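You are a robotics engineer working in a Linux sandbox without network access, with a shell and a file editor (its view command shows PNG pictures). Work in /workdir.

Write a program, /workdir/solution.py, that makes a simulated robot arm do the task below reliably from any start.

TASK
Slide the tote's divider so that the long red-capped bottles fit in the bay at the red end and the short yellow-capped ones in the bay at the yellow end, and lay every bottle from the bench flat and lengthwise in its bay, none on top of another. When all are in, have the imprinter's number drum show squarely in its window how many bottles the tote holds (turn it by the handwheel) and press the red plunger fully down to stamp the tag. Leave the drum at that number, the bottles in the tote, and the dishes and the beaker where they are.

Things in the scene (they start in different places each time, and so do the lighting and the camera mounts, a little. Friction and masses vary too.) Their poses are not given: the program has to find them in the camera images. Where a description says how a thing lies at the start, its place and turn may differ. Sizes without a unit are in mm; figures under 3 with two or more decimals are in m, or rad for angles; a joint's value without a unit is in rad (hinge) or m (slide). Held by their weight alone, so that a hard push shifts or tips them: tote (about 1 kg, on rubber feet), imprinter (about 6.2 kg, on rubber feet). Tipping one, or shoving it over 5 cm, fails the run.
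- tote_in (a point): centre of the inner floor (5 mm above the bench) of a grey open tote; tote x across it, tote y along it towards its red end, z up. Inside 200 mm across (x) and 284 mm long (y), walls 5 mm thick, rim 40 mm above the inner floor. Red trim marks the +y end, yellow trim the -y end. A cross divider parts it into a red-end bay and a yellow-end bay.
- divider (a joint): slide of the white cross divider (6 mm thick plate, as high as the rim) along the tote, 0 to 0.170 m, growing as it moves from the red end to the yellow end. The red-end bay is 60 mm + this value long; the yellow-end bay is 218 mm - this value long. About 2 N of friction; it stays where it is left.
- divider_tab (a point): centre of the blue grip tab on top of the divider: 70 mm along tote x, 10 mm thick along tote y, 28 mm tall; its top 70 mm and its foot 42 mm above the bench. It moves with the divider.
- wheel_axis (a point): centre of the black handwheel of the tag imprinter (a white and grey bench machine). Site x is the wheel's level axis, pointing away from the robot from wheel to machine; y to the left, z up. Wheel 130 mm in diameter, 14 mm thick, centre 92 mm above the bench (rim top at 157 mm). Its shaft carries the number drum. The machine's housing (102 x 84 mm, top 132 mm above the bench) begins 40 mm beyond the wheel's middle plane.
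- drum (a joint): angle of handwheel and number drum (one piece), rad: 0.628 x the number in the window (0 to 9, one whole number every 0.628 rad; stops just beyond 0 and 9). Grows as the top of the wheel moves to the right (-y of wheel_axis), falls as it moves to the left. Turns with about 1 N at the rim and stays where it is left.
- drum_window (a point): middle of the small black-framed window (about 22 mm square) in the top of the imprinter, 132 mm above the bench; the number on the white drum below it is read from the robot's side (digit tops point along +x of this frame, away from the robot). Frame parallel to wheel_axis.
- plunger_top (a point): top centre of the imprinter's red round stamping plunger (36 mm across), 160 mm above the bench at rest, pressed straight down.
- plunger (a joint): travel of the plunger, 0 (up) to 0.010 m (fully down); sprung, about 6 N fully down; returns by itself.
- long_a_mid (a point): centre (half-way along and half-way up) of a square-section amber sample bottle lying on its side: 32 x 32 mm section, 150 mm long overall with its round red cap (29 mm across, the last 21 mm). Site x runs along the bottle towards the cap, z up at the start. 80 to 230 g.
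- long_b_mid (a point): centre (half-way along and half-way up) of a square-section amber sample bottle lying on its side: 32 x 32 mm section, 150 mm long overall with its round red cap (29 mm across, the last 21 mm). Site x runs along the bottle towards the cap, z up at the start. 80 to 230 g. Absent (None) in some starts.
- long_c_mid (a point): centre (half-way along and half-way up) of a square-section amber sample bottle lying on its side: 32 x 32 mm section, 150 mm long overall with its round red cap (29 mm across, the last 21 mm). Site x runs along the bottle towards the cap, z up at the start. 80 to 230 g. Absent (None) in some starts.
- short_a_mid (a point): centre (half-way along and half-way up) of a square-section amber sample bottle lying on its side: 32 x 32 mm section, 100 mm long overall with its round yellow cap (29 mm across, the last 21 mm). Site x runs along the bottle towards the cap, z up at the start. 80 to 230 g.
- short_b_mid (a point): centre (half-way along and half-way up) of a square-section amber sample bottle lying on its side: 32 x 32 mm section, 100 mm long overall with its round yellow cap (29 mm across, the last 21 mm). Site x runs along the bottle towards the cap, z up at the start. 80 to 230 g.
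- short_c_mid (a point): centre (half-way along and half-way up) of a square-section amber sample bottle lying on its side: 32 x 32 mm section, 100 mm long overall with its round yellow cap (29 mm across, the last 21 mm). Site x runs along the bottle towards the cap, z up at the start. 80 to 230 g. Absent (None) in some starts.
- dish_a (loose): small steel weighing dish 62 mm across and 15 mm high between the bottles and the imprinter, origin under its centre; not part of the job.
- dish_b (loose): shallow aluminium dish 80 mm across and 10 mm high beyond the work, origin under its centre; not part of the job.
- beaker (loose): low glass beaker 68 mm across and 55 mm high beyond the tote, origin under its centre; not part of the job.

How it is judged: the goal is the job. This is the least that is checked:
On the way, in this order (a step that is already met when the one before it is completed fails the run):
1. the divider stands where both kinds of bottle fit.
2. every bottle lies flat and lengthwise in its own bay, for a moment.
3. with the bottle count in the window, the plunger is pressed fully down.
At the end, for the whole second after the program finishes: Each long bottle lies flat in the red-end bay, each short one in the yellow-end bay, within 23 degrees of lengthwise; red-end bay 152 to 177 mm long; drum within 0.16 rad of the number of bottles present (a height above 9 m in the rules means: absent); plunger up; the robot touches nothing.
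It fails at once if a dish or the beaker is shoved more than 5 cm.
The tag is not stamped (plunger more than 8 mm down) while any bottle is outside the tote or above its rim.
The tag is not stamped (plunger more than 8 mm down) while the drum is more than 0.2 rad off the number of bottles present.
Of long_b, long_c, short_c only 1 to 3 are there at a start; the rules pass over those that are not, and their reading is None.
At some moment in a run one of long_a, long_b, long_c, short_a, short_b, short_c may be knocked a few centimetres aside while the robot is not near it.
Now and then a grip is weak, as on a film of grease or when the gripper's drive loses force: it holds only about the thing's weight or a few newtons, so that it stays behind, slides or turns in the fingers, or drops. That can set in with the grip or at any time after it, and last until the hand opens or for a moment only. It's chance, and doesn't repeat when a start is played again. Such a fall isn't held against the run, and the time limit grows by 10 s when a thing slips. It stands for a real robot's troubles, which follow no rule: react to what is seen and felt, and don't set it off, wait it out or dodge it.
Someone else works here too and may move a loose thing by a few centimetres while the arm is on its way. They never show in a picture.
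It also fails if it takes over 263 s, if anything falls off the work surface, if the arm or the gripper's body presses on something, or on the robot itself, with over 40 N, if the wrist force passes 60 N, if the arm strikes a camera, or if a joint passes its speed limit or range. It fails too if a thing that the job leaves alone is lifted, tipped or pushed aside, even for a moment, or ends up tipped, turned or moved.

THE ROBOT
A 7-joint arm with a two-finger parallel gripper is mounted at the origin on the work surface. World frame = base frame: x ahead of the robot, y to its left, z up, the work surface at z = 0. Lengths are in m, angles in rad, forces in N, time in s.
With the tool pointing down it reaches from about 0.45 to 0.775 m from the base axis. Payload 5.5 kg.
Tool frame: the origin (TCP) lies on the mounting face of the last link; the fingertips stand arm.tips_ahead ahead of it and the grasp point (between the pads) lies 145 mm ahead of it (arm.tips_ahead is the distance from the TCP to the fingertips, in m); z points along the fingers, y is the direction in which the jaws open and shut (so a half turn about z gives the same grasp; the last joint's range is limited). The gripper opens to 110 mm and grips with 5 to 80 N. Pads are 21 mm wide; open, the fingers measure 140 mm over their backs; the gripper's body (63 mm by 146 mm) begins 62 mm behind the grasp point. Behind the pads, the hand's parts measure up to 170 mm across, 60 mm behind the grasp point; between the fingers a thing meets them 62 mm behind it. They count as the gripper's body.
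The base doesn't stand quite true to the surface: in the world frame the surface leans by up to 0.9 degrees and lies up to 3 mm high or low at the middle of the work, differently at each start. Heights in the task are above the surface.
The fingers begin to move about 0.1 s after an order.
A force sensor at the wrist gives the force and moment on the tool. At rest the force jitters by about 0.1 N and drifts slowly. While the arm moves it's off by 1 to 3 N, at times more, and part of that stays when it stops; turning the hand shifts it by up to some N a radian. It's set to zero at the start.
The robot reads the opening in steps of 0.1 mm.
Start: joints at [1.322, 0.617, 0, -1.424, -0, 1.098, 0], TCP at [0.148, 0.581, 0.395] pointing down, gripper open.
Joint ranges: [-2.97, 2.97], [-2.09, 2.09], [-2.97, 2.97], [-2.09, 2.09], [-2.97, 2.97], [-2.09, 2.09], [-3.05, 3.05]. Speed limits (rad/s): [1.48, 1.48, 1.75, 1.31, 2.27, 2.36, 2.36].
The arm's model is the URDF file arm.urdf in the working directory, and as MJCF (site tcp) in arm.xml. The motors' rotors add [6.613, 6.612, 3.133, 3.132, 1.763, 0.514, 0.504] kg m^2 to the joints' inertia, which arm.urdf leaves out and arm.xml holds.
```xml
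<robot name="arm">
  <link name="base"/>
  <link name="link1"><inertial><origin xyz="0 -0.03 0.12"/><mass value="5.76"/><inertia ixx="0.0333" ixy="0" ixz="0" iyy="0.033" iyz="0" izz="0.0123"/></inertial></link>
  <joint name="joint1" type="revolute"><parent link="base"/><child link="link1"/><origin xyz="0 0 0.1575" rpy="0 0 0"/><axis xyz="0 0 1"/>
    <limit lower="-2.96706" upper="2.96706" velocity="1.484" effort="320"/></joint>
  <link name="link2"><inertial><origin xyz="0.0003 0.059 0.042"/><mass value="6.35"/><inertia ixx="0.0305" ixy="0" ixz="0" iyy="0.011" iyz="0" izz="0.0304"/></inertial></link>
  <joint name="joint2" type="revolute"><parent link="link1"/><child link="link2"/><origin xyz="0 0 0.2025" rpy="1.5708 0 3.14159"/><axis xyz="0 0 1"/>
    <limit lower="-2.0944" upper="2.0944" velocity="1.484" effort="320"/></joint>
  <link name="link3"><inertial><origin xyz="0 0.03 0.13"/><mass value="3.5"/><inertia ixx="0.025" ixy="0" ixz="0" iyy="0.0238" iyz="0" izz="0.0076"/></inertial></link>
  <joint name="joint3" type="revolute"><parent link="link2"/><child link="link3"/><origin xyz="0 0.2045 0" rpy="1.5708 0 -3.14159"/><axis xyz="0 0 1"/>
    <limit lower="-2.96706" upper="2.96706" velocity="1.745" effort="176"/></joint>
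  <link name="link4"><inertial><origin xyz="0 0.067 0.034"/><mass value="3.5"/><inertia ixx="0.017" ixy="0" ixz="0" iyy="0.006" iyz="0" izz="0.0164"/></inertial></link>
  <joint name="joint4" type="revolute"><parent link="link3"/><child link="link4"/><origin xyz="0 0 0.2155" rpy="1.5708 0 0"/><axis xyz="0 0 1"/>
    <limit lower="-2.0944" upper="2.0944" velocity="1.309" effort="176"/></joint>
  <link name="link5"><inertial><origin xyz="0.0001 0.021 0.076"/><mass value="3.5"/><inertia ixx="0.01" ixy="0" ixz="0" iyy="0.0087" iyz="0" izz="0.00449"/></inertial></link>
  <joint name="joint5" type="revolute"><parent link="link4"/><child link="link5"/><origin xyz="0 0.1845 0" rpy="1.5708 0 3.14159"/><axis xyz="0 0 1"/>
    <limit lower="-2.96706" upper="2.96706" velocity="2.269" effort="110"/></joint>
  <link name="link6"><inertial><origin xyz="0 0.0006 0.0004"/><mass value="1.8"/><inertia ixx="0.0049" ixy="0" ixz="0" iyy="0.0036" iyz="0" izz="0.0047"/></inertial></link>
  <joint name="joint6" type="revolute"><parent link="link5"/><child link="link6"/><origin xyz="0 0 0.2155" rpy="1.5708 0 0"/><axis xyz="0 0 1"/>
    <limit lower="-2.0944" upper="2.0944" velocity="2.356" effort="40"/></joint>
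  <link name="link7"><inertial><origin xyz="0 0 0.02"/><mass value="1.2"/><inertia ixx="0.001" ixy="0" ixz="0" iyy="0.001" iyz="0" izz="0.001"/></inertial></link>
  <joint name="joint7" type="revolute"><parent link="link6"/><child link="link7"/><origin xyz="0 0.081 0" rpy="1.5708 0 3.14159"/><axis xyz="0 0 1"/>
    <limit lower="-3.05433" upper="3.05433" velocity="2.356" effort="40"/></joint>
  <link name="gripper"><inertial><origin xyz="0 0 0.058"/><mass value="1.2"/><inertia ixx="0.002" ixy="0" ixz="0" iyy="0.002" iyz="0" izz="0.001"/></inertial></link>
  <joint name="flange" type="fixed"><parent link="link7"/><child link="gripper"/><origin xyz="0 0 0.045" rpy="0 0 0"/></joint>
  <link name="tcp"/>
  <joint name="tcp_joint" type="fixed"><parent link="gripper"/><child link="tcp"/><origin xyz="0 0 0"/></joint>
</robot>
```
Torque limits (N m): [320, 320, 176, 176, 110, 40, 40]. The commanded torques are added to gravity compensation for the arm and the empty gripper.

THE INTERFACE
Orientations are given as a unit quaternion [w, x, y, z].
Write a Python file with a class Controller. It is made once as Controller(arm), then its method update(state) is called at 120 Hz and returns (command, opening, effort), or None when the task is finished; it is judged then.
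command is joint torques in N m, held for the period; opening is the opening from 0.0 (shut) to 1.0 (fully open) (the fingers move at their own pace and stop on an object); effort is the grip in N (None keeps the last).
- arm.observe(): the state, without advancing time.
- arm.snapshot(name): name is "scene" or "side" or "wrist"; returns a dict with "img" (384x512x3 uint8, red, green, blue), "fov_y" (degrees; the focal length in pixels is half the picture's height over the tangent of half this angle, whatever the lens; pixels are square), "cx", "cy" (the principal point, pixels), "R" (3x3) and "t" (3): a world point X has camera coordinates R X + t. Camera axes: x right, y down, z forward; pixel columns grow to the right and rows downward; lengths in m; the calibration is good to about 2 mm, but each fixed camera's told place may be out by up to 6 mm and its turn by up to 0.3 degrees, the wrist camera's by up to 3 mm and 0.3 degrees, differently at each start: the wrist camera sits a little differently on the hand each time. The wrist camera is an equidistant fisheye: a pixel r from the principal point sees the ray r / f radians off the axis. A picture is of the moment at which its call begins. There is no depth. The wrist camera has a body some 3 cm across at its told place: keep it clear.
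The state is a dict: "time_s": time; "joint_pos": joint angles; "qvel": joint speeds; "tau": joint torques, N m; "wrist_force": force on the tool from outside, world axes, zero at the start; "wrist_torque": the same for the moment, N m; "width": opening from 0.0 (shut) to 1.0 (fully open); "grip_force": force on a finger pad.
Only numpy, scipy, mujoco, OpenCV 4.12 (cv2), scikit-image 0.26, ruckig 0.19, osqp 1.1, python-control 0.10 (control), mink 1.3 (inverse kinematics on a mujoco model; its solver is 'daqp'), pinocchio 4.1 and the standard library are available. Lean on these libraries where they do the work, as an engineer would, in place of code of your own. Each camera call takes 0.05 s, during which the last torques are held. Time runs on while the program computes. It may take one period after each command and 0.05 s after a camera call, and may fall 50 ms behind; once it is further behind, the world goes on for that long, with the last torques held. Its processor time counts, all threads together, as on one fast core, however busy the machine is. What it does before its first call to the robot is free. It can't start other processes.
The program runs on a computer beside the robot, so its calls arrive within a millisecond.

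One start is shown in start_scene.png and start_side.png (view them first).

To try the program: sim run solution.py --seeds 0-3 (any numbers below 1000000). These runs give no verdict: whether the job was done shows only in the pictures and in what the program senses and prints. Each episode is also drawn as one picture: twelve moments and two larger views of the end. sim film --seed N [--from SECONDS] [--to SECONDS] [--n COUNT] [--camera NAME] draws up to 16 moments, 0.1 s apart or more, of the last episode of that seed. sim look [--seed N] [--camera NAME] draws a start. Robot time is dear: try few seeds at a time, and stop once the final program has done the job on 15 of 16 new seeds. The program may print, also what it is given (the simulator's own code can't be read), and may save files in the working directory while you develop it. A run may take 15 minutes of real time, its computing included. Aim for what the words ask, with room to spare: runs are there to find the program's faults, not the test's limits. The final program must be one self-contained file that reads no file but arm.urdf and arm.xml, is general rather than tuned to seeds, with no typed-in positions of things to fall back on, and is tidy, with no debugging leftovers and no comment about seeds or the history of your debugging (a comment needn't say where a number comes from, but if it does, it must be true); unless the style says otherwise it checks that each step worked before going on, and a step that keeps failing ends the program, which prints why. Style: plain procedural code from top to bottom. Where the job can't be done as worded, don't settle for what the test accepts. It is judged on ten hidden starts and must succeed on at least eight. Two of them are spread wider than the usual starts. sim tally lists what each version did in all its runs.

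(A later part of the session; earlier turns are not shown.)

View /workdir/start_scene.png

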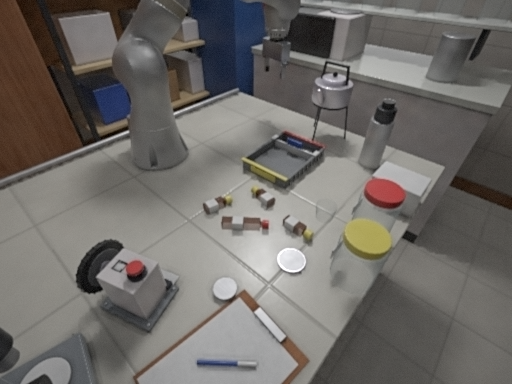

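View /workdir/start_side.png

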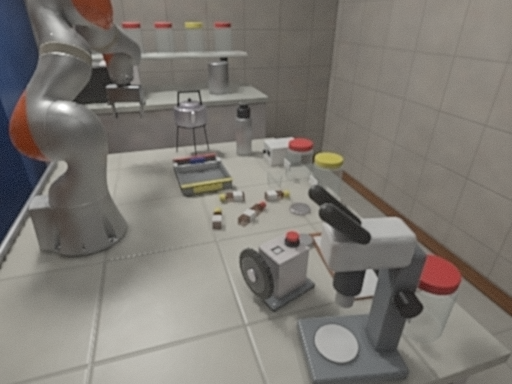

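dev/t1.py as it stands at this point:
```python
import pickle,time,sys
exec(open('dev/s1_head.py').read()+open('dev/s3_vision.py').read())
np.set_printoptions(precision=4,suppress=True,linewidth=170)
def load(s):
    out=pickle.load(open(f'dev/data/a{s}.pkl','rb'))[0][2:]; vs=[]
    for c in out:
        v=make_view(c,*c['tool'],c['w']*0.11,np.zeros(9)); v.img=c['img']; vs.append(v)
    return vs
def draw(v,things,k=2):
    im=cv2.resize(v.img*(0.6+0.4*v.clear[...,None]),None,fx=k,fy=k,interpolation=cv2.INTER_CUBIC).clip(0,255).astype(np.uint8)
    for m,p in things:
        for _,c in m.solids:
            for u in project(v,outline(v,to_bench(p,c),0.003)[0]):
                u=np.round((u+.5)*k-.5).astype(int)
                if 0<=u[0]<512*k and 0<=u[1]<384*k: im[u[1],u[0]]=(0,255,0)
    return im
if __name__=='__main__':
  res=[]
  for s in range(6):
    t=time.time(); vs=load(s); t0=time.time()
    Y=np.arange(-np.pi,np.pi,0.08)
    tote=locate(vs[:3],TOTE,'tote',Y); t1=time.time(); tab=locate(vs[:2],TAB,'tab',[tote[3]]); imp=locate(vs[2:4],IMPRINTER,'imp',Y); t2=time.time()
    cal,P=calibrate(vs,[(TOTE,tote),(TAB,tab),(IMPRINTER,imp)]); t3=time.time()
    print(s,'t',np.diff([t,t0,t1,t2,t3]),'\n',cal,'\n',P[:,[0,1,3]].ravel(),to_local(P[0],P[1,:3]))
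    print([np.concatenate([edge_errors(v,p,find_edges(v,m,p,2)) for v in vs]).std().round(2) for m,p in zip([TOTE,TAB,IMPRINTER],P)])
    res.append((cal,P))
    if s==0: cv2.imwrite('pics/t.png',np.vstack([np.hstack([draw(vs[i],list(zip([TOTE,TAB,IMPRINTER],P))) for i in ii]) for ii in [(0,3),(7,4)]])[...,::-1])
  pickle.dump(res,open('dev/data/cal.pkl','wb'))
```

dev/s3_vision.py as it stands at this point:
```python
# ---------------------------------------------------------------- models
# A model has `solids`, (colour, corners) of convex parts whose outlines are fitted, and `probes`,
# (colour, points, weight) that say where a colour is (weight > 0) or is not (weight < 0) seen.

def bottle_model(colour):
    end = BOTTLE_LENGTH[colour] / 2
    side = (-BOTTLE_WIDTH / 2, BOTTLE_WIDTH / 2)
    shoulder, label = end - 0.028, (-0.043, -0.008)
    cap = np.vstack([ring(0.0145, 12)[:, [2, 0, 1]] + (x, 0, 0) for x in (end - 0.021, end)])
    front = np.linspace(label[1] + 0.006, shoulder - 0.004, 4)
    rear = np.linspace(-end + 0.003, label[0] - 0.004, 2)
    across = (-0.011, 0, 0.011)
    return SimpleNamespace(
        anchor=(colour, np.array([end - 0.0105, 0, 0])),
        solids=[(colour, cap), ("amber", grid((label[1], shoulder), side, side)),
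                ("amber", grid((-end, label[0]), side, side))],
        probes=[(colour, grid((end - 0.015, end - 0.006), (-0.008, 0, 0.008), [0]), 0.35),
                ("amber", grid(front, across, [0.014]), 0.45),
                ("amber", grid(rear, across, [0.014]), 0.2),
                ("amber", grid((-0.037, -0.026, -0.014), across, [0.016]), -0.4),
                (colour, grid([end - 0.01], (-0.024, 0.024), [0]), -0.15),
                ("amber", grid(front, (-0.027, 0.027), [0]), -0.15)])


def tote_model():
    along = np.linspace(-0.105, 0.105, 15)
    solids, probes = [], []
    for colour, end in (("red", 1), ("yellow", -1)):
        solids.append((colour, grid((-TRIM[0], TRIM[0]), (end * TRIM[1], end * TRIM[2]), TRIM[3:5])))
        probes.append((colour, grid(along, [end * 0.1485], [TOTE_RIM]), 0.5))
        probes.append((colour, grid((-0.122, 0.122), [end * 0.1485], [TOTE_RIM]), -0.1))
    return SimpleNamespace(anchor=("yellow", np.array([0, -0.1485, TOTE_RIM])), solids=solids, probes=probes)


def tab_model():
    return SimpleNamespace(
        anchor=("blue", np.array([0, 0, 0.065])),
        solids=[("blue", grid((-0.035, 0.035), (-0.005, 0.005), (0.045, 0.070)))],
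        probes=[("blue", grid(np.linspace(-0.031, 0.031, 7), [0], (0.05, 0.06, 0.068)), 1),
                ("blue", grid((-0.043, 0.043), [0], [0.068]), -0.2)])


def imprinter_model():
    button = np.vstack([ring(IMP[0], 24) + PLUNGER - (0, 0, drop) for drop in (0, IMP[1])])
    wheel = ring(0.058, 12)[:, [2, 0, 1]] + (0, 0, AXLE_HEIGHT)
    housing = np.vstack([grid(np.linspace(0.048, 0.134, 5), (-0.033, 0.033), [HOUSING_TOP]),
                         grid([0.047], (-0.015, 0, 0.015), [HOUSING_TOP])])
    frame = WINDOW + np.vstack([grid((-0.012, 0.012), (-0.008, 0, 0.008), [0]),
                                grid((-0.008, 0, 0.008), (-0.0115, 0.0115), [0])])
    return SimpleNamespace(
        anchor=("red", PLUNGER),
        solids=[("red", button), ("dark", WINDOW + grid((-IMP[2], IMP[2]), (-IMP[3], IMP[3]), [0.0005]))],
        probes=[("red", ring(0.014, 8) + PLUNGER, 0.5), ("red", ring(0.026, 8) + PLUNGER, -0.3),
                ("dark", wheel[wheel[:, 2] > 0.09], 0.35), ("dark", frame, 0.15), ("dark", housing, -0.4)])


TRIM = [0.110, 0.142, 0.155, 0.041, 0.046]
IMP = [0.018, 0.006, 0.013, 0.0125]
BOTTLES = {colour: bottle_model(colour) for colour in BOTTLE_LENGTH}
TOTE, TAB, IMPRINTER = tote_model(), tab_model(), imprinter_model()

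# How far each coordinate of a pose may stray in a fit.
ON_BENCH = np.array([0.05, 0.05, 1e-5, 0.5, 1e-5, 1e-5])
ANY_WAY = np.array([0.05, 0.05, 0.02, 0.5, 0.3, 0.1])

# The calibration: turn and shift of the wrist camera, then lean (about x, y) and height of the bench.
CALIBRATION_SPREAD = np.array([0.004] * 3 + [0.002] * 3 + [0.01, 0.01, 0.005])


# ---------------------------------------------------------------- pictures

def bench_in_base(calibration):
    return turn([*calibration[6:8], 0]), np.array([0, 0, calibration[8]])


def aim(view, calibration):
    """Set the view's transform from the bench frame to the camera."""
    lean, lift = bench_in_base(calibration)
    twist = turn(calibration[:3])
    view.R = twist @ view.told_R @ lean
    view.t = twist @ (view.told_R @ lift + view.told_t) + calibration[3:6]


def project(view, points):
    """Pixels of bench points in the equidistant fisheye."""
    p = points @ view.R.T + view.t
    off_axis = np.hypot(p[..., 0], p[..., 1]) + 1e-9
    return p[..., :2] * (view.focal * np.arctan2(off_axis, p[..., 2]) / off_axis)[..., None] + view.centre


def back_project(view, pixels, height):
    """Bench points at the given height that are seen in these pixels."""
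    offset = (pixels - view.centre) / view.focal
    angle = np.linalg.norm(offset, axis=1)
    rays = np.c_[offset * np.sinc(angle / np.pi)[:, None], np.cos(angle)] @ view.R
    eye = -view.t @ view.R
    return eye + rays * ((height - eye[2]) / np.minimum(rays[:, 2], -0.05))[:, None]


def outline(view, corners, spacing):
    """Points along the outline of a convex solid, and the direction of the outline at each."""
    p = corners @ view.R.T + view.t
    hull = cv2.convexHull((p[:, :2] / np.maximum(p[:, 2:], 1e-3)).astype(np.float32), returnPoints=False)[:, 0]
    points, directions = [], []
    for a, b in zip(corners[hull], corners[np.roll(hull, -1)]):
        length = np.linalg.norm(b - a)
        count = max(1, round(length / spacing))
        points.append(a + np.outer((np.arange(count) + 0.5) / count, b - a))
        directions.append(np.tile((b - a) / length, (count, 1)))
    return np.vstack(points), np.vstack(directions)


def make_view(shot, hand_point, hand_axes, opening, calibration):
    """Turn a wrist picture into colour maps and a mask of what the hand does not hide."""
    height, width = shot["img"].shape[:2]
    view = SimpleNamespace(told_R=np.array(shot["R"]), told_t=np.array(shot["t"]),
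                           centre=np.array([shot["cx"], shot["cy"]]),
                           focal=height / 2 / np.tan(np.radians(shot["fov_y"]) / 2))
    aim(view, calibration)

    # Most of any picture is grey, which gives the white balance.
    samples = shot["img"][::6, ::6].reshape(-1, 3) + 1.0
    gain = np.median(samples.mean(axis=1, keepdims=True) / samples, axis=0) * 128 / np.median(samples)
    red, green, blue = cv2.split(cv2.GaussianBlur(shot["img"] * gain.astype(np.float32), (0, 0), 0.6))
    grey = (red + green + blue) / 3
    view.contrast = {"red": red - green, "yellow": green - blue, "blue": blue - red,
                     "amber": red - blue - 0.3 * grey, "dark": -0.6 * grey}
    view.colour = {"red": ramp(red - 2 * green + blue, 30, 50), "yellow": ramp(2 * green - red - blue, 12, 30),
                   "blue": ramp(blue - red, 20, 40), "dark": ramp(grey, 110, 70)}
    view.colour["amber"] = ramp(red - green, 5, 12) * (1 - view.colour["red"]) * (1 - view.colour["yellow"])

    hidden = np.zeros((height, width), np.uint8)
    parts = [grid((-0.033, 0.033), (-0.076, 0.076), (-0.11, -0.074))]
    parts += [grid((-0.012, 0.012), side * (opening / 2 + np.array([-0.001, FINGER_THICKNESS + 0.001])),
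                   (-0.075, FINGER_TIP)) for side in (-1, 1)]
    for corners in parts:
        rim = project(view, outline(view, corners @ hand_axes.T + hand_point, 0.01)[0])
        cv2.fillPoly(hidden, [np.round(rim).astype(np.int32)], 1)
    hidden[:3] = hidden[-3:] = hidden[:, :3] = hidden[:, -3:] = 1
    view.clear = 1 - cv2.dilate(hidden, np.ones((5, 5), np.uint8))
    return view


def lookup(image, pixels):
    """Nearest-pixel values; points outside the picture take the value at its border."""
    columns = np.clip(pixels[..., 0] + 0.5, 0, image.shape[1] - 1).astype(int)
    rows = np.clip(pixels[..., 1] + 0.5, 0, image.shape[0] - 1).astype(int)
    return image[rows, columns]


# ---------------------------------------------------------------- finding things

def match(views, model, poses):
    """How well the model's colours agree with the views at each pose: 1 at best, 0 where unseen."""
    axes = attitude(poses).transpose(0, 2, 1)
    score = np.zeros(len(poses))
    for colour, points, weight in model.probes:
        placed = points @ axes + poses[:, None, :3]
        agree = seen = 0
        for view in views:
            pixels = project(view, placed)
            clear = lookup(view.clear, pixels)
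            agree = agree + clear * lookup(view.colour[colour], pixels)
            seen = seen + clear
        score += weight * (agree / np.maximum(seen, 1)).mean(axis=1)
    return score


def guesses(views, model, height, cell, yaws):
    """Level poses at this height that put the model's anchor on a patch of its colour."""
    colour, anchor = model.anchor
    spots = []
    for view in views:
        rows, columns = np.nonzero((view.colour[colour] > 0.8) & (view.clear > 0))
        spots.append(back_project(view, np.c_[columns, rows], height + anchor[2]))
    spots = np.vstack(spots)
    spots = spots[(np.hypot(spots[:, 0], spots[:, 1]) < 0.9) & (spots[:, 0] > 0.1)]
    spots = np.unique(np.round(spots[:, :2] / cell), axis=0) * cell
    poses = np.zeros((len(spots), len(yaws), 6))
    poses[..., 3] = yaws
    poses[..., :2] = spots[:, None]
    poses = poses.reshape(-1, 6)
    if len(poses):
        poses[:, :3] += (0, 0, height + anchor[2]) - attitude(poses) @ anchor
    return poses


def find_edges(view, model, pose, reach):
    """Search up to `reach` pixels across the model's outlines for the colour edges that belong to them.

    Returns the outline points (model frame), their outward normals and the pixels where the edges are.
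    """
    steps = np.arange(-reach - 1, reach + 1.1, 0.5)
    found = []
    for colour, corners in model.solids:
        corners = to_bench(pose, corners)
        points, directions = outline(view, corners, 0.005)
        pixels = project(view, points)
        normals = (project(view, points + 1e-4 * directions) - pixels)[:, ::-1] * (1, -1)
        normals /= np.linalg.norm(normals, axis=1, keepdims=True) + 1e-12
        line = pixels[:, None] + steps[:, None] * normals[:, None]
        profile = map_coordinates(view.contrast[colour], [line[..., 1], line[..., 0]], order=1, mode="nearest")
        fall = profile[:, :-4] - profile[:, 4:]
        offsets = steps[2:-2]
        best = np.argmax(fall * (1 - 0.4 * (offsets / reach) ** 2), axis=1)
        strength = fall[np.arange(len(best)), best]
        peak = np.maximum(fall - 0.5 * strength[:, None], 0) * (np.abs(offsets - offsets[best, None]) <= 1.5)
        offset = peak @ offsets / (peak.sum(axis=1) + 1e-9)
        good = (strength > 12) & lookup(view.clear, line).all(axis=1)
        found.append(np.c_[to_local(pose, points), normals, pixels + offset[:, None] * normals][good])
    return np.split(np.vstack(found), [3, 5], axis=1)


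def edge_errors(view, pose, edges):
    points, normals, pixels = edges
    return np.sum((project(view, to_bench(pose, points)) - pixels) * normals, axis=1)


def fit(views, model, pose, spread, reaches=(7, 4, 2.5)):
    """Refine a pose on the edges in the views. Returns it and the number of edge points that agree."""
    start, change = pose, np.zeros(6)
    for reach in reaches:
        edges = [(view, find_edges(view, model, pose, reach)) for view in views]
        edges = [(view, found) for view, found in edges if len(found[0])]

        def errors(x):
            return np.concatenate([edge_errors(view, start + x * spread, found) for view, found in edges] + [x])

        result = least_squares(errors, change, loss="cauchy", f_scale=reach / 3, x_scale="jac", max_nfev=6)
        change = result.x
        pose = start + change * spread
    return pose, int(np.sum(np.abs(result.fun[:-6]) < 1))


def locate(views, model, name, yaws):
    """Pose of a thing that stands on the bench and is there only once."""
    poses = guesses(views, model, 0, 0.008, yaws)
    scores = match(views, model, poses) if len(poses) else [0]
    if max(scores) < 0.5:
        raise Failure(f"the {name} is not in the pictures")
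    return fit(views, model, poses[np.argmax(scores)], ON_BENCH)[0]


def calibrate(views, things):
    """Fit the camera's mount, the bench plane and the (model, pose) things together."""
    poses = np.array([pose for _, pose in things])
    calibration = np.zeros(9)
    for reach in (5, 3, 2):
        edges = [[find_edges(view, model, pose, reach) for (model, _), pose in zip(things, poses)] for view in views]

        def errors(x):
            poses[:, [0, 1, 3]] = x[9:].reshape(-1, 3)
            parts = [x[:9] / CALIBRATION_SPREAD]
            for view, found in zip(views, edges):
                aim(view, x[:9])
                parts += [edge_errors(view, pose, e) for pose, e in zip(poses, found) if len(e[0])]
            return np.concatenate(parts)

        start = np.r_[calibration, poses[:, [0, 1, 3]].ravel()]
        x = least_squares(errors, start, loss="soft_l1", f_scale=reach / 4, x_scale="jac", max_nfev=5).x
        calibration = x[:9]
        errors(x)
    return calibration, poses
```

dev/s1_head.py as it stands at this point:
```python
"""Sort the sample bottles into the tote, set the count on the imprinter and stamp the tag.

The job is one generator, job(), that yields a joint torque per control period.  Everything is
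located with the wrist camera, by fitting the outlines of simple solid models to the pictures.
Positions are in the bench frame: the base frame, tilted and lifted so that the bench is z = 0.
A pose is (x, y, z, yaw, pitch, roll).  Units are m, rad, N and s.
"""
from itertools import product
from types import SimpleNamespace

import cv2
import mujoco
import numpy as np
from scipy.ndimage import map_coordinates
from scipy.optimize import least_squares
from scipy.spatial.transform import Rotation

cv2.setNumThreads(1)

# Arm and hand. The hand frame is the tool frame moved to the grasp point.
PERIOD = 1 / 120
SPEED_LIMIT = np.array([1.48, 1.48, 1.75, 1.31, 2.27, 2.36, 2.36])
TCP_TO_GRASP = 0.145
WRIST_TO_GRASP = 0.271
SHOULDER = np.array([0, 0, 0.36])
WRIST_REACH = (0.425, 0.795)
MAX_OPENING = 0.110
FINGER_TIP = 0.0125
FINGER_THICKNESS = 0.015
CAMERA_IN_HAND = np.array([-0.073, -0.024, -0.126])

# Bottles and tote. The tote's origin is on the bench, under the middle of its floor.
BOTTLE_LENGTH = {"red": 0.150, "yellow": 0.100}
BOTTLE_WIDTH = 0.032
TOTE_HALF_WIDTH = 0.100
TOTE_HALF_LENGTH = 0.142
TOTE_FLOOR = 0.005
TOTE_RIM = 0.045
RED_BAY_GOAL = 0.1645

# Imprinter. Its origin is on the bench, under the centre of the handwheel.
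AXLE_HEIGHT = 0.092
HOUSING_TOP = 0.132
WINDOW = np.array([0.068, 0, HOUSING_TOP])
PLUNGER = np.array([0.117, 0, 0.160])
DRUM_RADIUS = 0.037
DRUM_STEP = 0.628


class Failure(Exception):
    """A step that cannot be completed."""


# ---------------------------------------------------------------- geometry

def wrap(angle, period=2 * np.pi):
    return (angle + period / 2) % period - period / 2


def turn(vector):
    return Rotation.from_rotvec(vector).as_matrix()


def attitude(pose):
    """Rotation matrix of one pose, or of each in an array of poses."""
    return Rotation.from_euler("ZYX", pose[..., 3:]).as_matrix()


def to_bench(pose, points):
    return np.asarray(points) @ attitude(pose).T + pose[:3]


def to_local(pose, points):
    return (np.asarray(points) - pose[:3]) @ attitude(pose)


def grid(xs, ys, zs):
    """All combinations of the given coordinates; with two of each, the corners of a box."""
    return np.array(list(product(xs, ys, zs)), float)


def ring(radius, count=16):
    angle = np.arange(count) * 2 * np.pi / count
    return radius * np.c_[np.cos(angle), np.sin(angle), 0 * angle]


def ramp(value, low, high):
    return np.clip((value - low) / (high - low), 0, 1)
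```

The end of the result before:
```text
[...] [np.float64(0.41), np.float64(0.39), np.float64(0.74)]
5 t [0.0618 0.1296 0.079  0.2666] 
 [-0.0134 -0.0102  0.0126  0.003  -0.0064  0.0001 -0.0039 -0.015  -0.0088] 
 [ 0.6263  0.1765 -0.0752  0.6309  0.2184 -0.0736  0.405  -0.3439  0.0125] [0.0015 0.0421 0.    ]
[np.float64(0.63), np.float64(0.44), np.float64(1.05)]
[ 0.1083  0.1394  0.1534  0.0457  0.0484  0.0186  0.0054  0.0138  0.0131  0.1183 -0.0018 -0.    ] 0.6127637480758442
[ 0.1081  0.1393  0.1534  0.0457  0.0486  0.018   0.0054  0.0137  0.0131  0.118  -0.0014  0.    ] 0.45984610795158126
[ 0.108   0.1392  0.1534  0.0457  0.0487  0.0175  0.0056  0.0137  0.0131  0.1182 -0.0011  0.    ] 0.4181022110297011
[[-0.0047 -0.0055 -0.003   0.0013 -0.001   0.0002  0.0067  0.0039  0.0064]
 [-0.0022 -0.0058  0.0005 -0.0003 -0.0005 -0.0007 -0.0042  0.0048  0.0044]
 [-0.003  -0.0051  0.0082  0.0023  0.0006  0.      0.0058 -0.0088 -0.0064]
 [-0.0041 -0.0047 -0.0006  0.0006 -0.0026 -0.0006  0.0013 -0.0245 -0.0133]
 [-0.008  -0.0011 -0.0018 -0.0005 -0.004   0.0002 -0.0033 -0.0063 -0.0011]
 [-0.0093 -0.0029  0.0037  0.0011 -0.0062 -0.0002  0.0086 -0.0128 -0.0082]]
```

```bash
cd /workdir; python - <<'E'
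s=open('dev/s3_vision.py').read()
s=s.replace("grid((-TRIM[0], TRIM[0]), (end * TRIM[1], end * TRIM[2]), TRIM[3:5])","grid((-0.108, 0.108), (end * 0.1395, end * 0.1533), (0.045, 0.048))")
s=s.replace("0.1485], [TOTE_RIM]","0.1465], [0.048]").replace("[0, -0.1485, TOTE_RIM]","[0, -0.1465, 0.048]").replace("(-0.105, 0.105, 15)","(-0.102, 0.102, 15)").replace("(-0.122, 0.122)","(-0.118, 0.118)")
s=s.replace("ring(IMP[0], 24)","ring(0.018, 24)").replace("(0, IMP[1])","(0, 0.005)").replace("(-IMP[2], IMP[2]), (-IMP[3], IMP[3])","(-0.0137, 0.0137), (-0.0131, 0.0131)")
s=s.replace("TRIM = [0.110, 0.142, 0.155, 0.041, 0.046]\nIMP = [0.018, 0.006, 0.013, 0.0125]\n","")
s+='''def axis_points(bottle, count=9):
    return to_bench(bottle.pose, grid(np.linspace(-0.4, 0.4, count) * BOTTLE_LENGTH[bottle.colour], [0], [0]))


def overlaps(bottle, others):
    """Whether this detection takes up much the same space as one of the others."""
    mine = axis_points(bottle)
    for other in others:
        distance = np.linalg.norm(mine[:, None] - axis_points(other, 17), axis=2).min(axis=1)
        if np.mean(distance < 0.022) > 0.3 or distance[-1] < 0.012:
            return True
    return False


def examine_bottle(views, colour, pose, rng):
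    """Refine a bottle's pose; one that doesn't fit lying level is also tried raised and tilted."""
    model = BOTTLES[colour]
    pose, _ = fit(views, model, pose, ANY_WAY)
    score = match(views, model, pose[None])[0]
    if score < 0.85 and len(views) > 1:
        best, spread = pose, np.array([0.012, 0.012, 0.02, 0.2, 0.35, 0])
        for _ in range(7):
            trials = best + spread * rng.standard_normal((300, 6))
            trials[:, 2] = np.clip(trials[:, 2], 0.014, 0.09)
            elite = trials[np.argsort(match(views, model, trials))[-20:]]
            best, spread = elite.mean(axis=0), 0.3 * spread + 0.8 * elite.std(axis=0)
        best, _ = fit(views, model, best, ANY_WAY)
        other = match(views, model, best[None])[0]
        if other > score:
            pose, score = best, other
    return SimpleNamespace(colour=colour, pose=pose, score=score)


def find_bottles(views):
    """All bottles in the views."""
    rng = np.random.default_rng(0)
    candidates = []
    for view, (colour, model) in product(views, BOTTLES.items()):
        poses = guesses([view], model, 0.018, 0.008, np.arange(0, 2 * np.pi, 0.13))
        if not len(poses):
            continue
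        scores = match([view], model, poses)
        caps = poses[:, :3] + attitude(poses) @ model.anchor[1]
        while scores.max() > 0.5:
            best = np.argmax(scores)
            candidates.append(SimpleNamespace(colour=colour, pose=poses[best], score=scores[best]))
            scores[np.linalg.norm(caps - caps[best], axis=1) < 0.028] = 0
    bottles, tried = [], []
    for candidate in sorted(candidates, key=lambda c: -c.score):
        if overlaps(candidate, bottles) or overlaps(candidate, tried):
            continue
        bottle = examine_bottle(views, candidate.colour, candidate.pose, rng)
        if bottle.score > 0.65 and not overlaps(bottle, bottles):
            bottles.append(bottle)
        else:
            tried.append(candidate)
            if DEBUG: print('   rejected', candidate.colour, candidate.pose, round(candidate.score, 2), bottle.pose, round(bottle.score, 2))
    return bottles


def find_round_things(views, around):
    """(centre, radius, height) of the dishes and the beaker near a point, found by their round rims."""
    cell = 0.002
    offsets = np.arange(-80, 81) * cell
    plane = np.stack(np.meshgrid(around[0] + offsets, around[1] + offsets), axis=-1)
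    things = []
    for radius, height in ROUND_THINGS:
        # Edge directions as doubled angles, so that light and dark rims count alike.
        directions, seen = 0, 0
        for view in views:
            pixels = project(view, np.dstack([plane, np.full(plane.shape[:2], height)])).astype(np.float32)
            flat = cv2.remap(view.contrast["dark"], pixels, None, cv2.INTER_LINEAR)
            slope = cv2.Sobel(flat, -1, 1, 0) + 1j * cv2.Sobel(flat, -1, 0, 1)
            clear = lookup(view.clear, pixels)
            directions = directions + clear * slope ** 2 / (np.abs(slope) ** 2 + 100)
            seen = seen + clear
        spokes = offsets[55:-55] + 1j * offsets[55:-55, None]
        rim = np.exp(-((np.abs(spokes) - radius) / 0.0015) ** 2)
        kernel = rim / rim.sum() * np.exp(-2j * np.angle(spokes))
        score = fftconvolve(directions / np.maximum(seen, 1), kernel, mode="same").real
        best = np.unravel_index(np.argmax(score), score.shape)
        if DEBUG: print('   round', radius, plane[best], score[best].round(2))
        if score[best] > 0.4:
            things.append((plane[best], radius, height))
    return things


'''
open('dev/s3_vision.py','w').write(s)
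s=open('dev/s1_head.py').read()
s=s.replace("[0.117, 0","[0.118, 0").replace("from scipy.spatial","from scipy.signal import fftconvolve\nfrom scipy.spatial").replace("RED_BAY_GOAL = 0.1645\n","RED_BAY_GOAL = 0.1645\nROUND_THINGS = [(0.031, 0.015), (0.040, 0.010), (0.034, 0.055)]  # radius, height: two dishes and the beaker\nDEBUG = True\n")
open('dev/s1_head.py','w').write(s)
E
cat > dev/t3.py <<'E'
exec(open('dev/t1.py').read().split("if __name__")[0])
res=pickle.load(open('dev/data/cal.pkl','rb')); ims=[]
for s in range(6):
    vs=load(s)[:4]
    t=time.time(); bs=find_bottles(vs); print(s,time.time()-t)
    for b in bs: print(b.colour,b.pose,round(b.score,2))
    t=time.time(); find_round_things(vs,[0.62,-0.2]); print(time.time()-t);find_round_things(vs,[0.7,0.05]);find_round_things(vs,[0.5,0.1])
    ims.append(draw(vs[2],[(BOTTLES[b.colour],b.pose) for b in bs])[:620])
cv2.imwrite('pics/t.png',np.vstack([np.hstack(ims[i:i+2]) for i in (0,2,4)])[...,::-1])
E
OMP_NUM_THREADS=1 python dev/t3.py
```

View /workdir/pics/t.png

```text
   rejected yellow [0.4193 0.1655 0.018  2.08   0.     0.    ] 0.53 [ 0.4226  0.1688  0.0188  1.8965  0.0467 -0.0097] 0.21
0 0.5585629940032959
red [0.6281 0.0422 0.021  0.4217 0.0158 0.0051] 0.93
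red [ 0.6111 -0.0926  0.0187  0.8665 -0.0208  0.0224] 0.92
yellow [ 0.4818 -0.0195  0.0202  4.4541  0.0529 -0.1269] 0.85
yellow [ 0.4575  0.1165  0.0244  3.2297  0.0492 -0.0417] 0.96
red [ 0.4532 -0.1722  0.0178  6.1665 -0.009   0.0209] 0.94
yellow [ 0.6217 -0.2602  0.0171  1.4809 -0.0184 -0.0098] 0.88
   round 0.031 [ 0.534 -0.28 ] 0.75
   round 0.04 [ 0.538 -0.28 ] 0.6
   round 0.034 [ 0.542 -0.282] 0.32
0.02448749542236328
   round 0.031 [ 0.746 -0.066] 0.41
   round 0.04 [ 0.752 -0.062] 0.77
   round 0.034 [0.768 0.11 ] 0.44
   round 0.031 [0.484 0.112] 0.48
   round 0.04 [0.472 0.004] 0.41
   round 0.034 [0.49  0.124] 0.33
1 0.42475008964538574
yellow [ 0.511  -0.1774  0.019   3.5123  0.0585 -0.0458] 0.91
yellow [0.6126 0.1192 0.0165 1.2858 0.0266 0.0407] 0.89
red [ 0.6039  0.0058  0.016   6.2402 -0.0019 -0.0365] 0.97
red [ 0.6541 -0.1179  0.0162  4.6253  0.0205  0.0196] 0.91
red [ 0.3629 -0.2433  0.0179  3.9966 -0.0067 -0.1757] 0.98
yellow [ 0.4986 -0.0919  0.0193  3.4143  0.0633 -0.0174] 0.96
   round 0.031 [ 0.63  -0.294] 0.68
   round 0.04 [ 0.636 -0.294] 0.66
   round 0.034 [ 0.624 -0.306] 0.28
0.027185440063476562
   round 0.031 [ 0.742 -0.074] 0.36
   round 0.04 [ 0.752 -0.072] 0.57
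   round 0.034 [0.74  0.112] 0.35
   round 0.031 [0.614 0.086] 0.33
   round 0.04 [0.416 0.014] 0.31
   round 0.034 [0.376 0.216] 0.3
2 0.4047873020172119
yellow [ 0.6525 -0.1213  0.016   3.9346  0.0581 -0.0113] 0.92
red [ 0.5444 -0.276   0.0122  1.6899 -0.0256  0.065 ] 0.95
yellow [ 0.5004 -0.0727  0.0152  2.8874  0.0462 -0.0337] 0.91
red [ 0.4722  0.1181  0.0189  4.6408  0.0169 -0.1369] 0.99
yellow [ 0.4056 -0.1627  0.0142  1.1415  0.0792  0.1606] 0.92
   round 0.031 [ 0.676 -0.244] 0.71
   round 0.04 [ 0.674 -0.25 ] 0.53
   round 0.034 [ 0.766 -0.154] 0.3
0.02510809898376465
   round 0.031 [0.698 0.118] 0.35
   round 0.04 [0.69  0.112] 0.35
   round 0.034 [0.8 0.1] 0.4
   round 0.031 [0.576 0.226] 0.37
   round 0.04 [0.572 0.13 ] 0.3
   round 0.034 [0.494 0.154] 0.27
   rejected red [ 0.6075 -0.088   0.018   0.      0.      0.    ] 0.97 [ 0.6057 -0.0888  0.0216 -0.0392 -0.1383  0.0722] 0.62
3 0.51755690574646
red [ 0.5908 -0.2328  0.0134  4.7967  0.0348 -0.0094] 0.83
yellow [ 0.4904  0.0721  0.0127  2.9178  0.0569 -0.0237] 0.83
yellow [ 0.4313 -0.1316  0.0095 -0.0949 -0.0325  0.0705] 0.86
   round 0.031 [ 0.674 -0.242] 0.7
   round 0.04 [ 0.738 -0.132] 0.7
   round 0.034 [ 0.658 -0.262] 0.34
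0.023199796676635742
   round 0.031 [0.808 0.102] 0.29
   round 0.04 [0.78 0.09] 0.36
   round 0.034 [0.738 0.078] 0.43
   round 0.031 [0.518 0.062] 0.44
   round 0.04 [0.57  0.164] 0.31
   round 0.034 [0.484 0.168] 0.24
4 0.3549361228942871
yellow [0.5519 0.0959 0.0158 3.0582 0.0277 0.0203] 0.88
yellow [ 0.612  -0.0209  0.0159  0.7165  0.0458  0.0121] 0.93
red [ 0.5452 -0.1168  0.0167  3.0908  0.0051 -0.0144] 0.97
yellow [ 0.4139  0.1045  0.017   5.5071 -0.0059 -0.0581] 0.9
   round 0.031 [ 0.676 -0.246] 0.74
   round 0.04 [ 0.678 -0.242] 0.53
   round 0.034 [ 0.546 -0.324] 0.27
0.02583789825439453
   round 0.031 [ 0.768 -0.048] 0.48
   round 0.04 [ 0.778 -0.048] 0.76
   round 0.034 [0.758 0.098] 0.46
   round 0.031 [0.586 0.098] 0.35
   round 0.04 [0.384 0.112] 0.35
   round 0.034 [0.41  0.132] 0.34
   rejected yellow [0.5482 0.0002 0.018  2.73   0.     0.    ] 0.59 [ 0.5444 -0.0228  0.0217  2.5251  0.8503 -0.3155] 0.31
5 0.5159711837768555
yellow [ 0.6842 -0.0934  0.0116  0.8534  0.0279 -0.0081] 0.92
red [ 0.5194 -0.0765  0.0111  4.3907  0.0279 -0.0512] 0.9
red [ 0.6286 -0.191   0.01    5.7615  0.0115 -0.0019] 0.97
yellow [ 0.4006 -0.1822  0.0102  1.9739  0.0359  0.0252] 0.88
   round 0.031 [ 0.622 -0.29 ] 0.6
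   round 0.04 [ 0.628 -0.286] 0.48
   round 0.034 [ 0.612 -0.308] 0.35
0.024561405181884766
   round 0.031 [0.802 0.096] 0.32
   round 0.04 [0.788 0.124] 0.29
   round 0.034 [0.802 0.1  ] 0.33
   round 0.031 [0.578 0.184] 0.29
   round 0.04 [0.576 0.168] 0.33
   round 0.034 [0.578 0.182] 0.22
```

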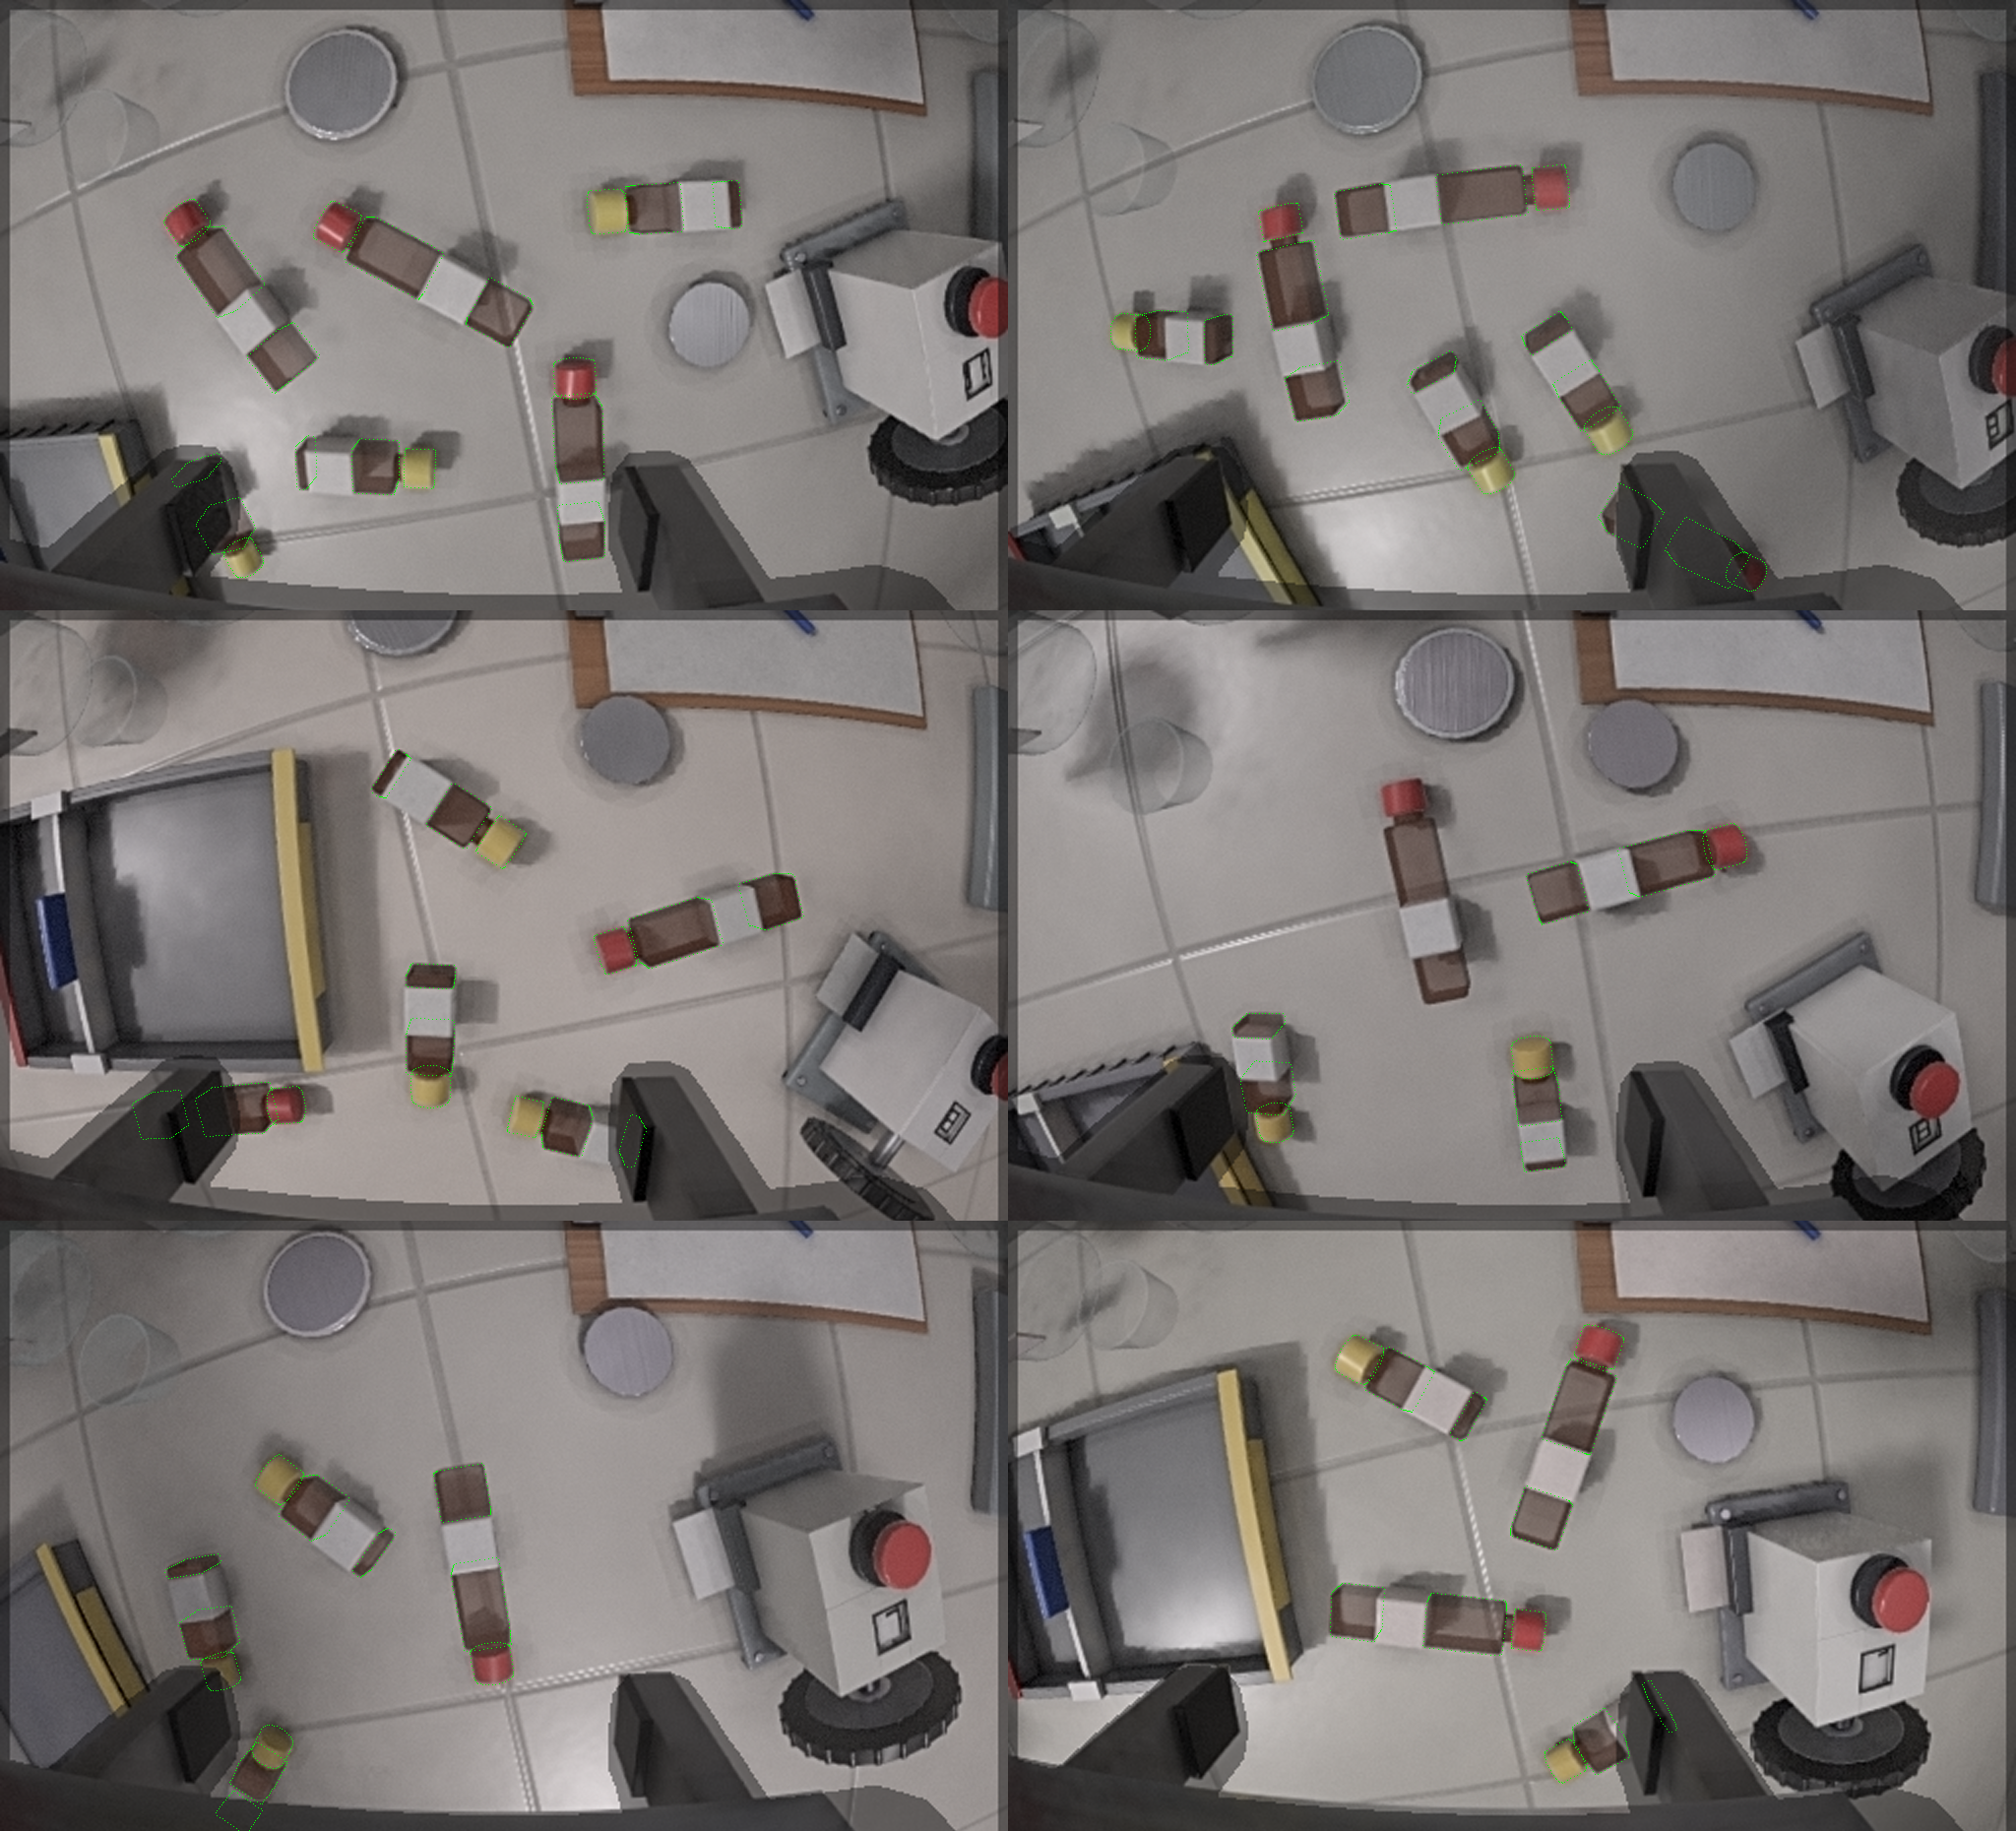

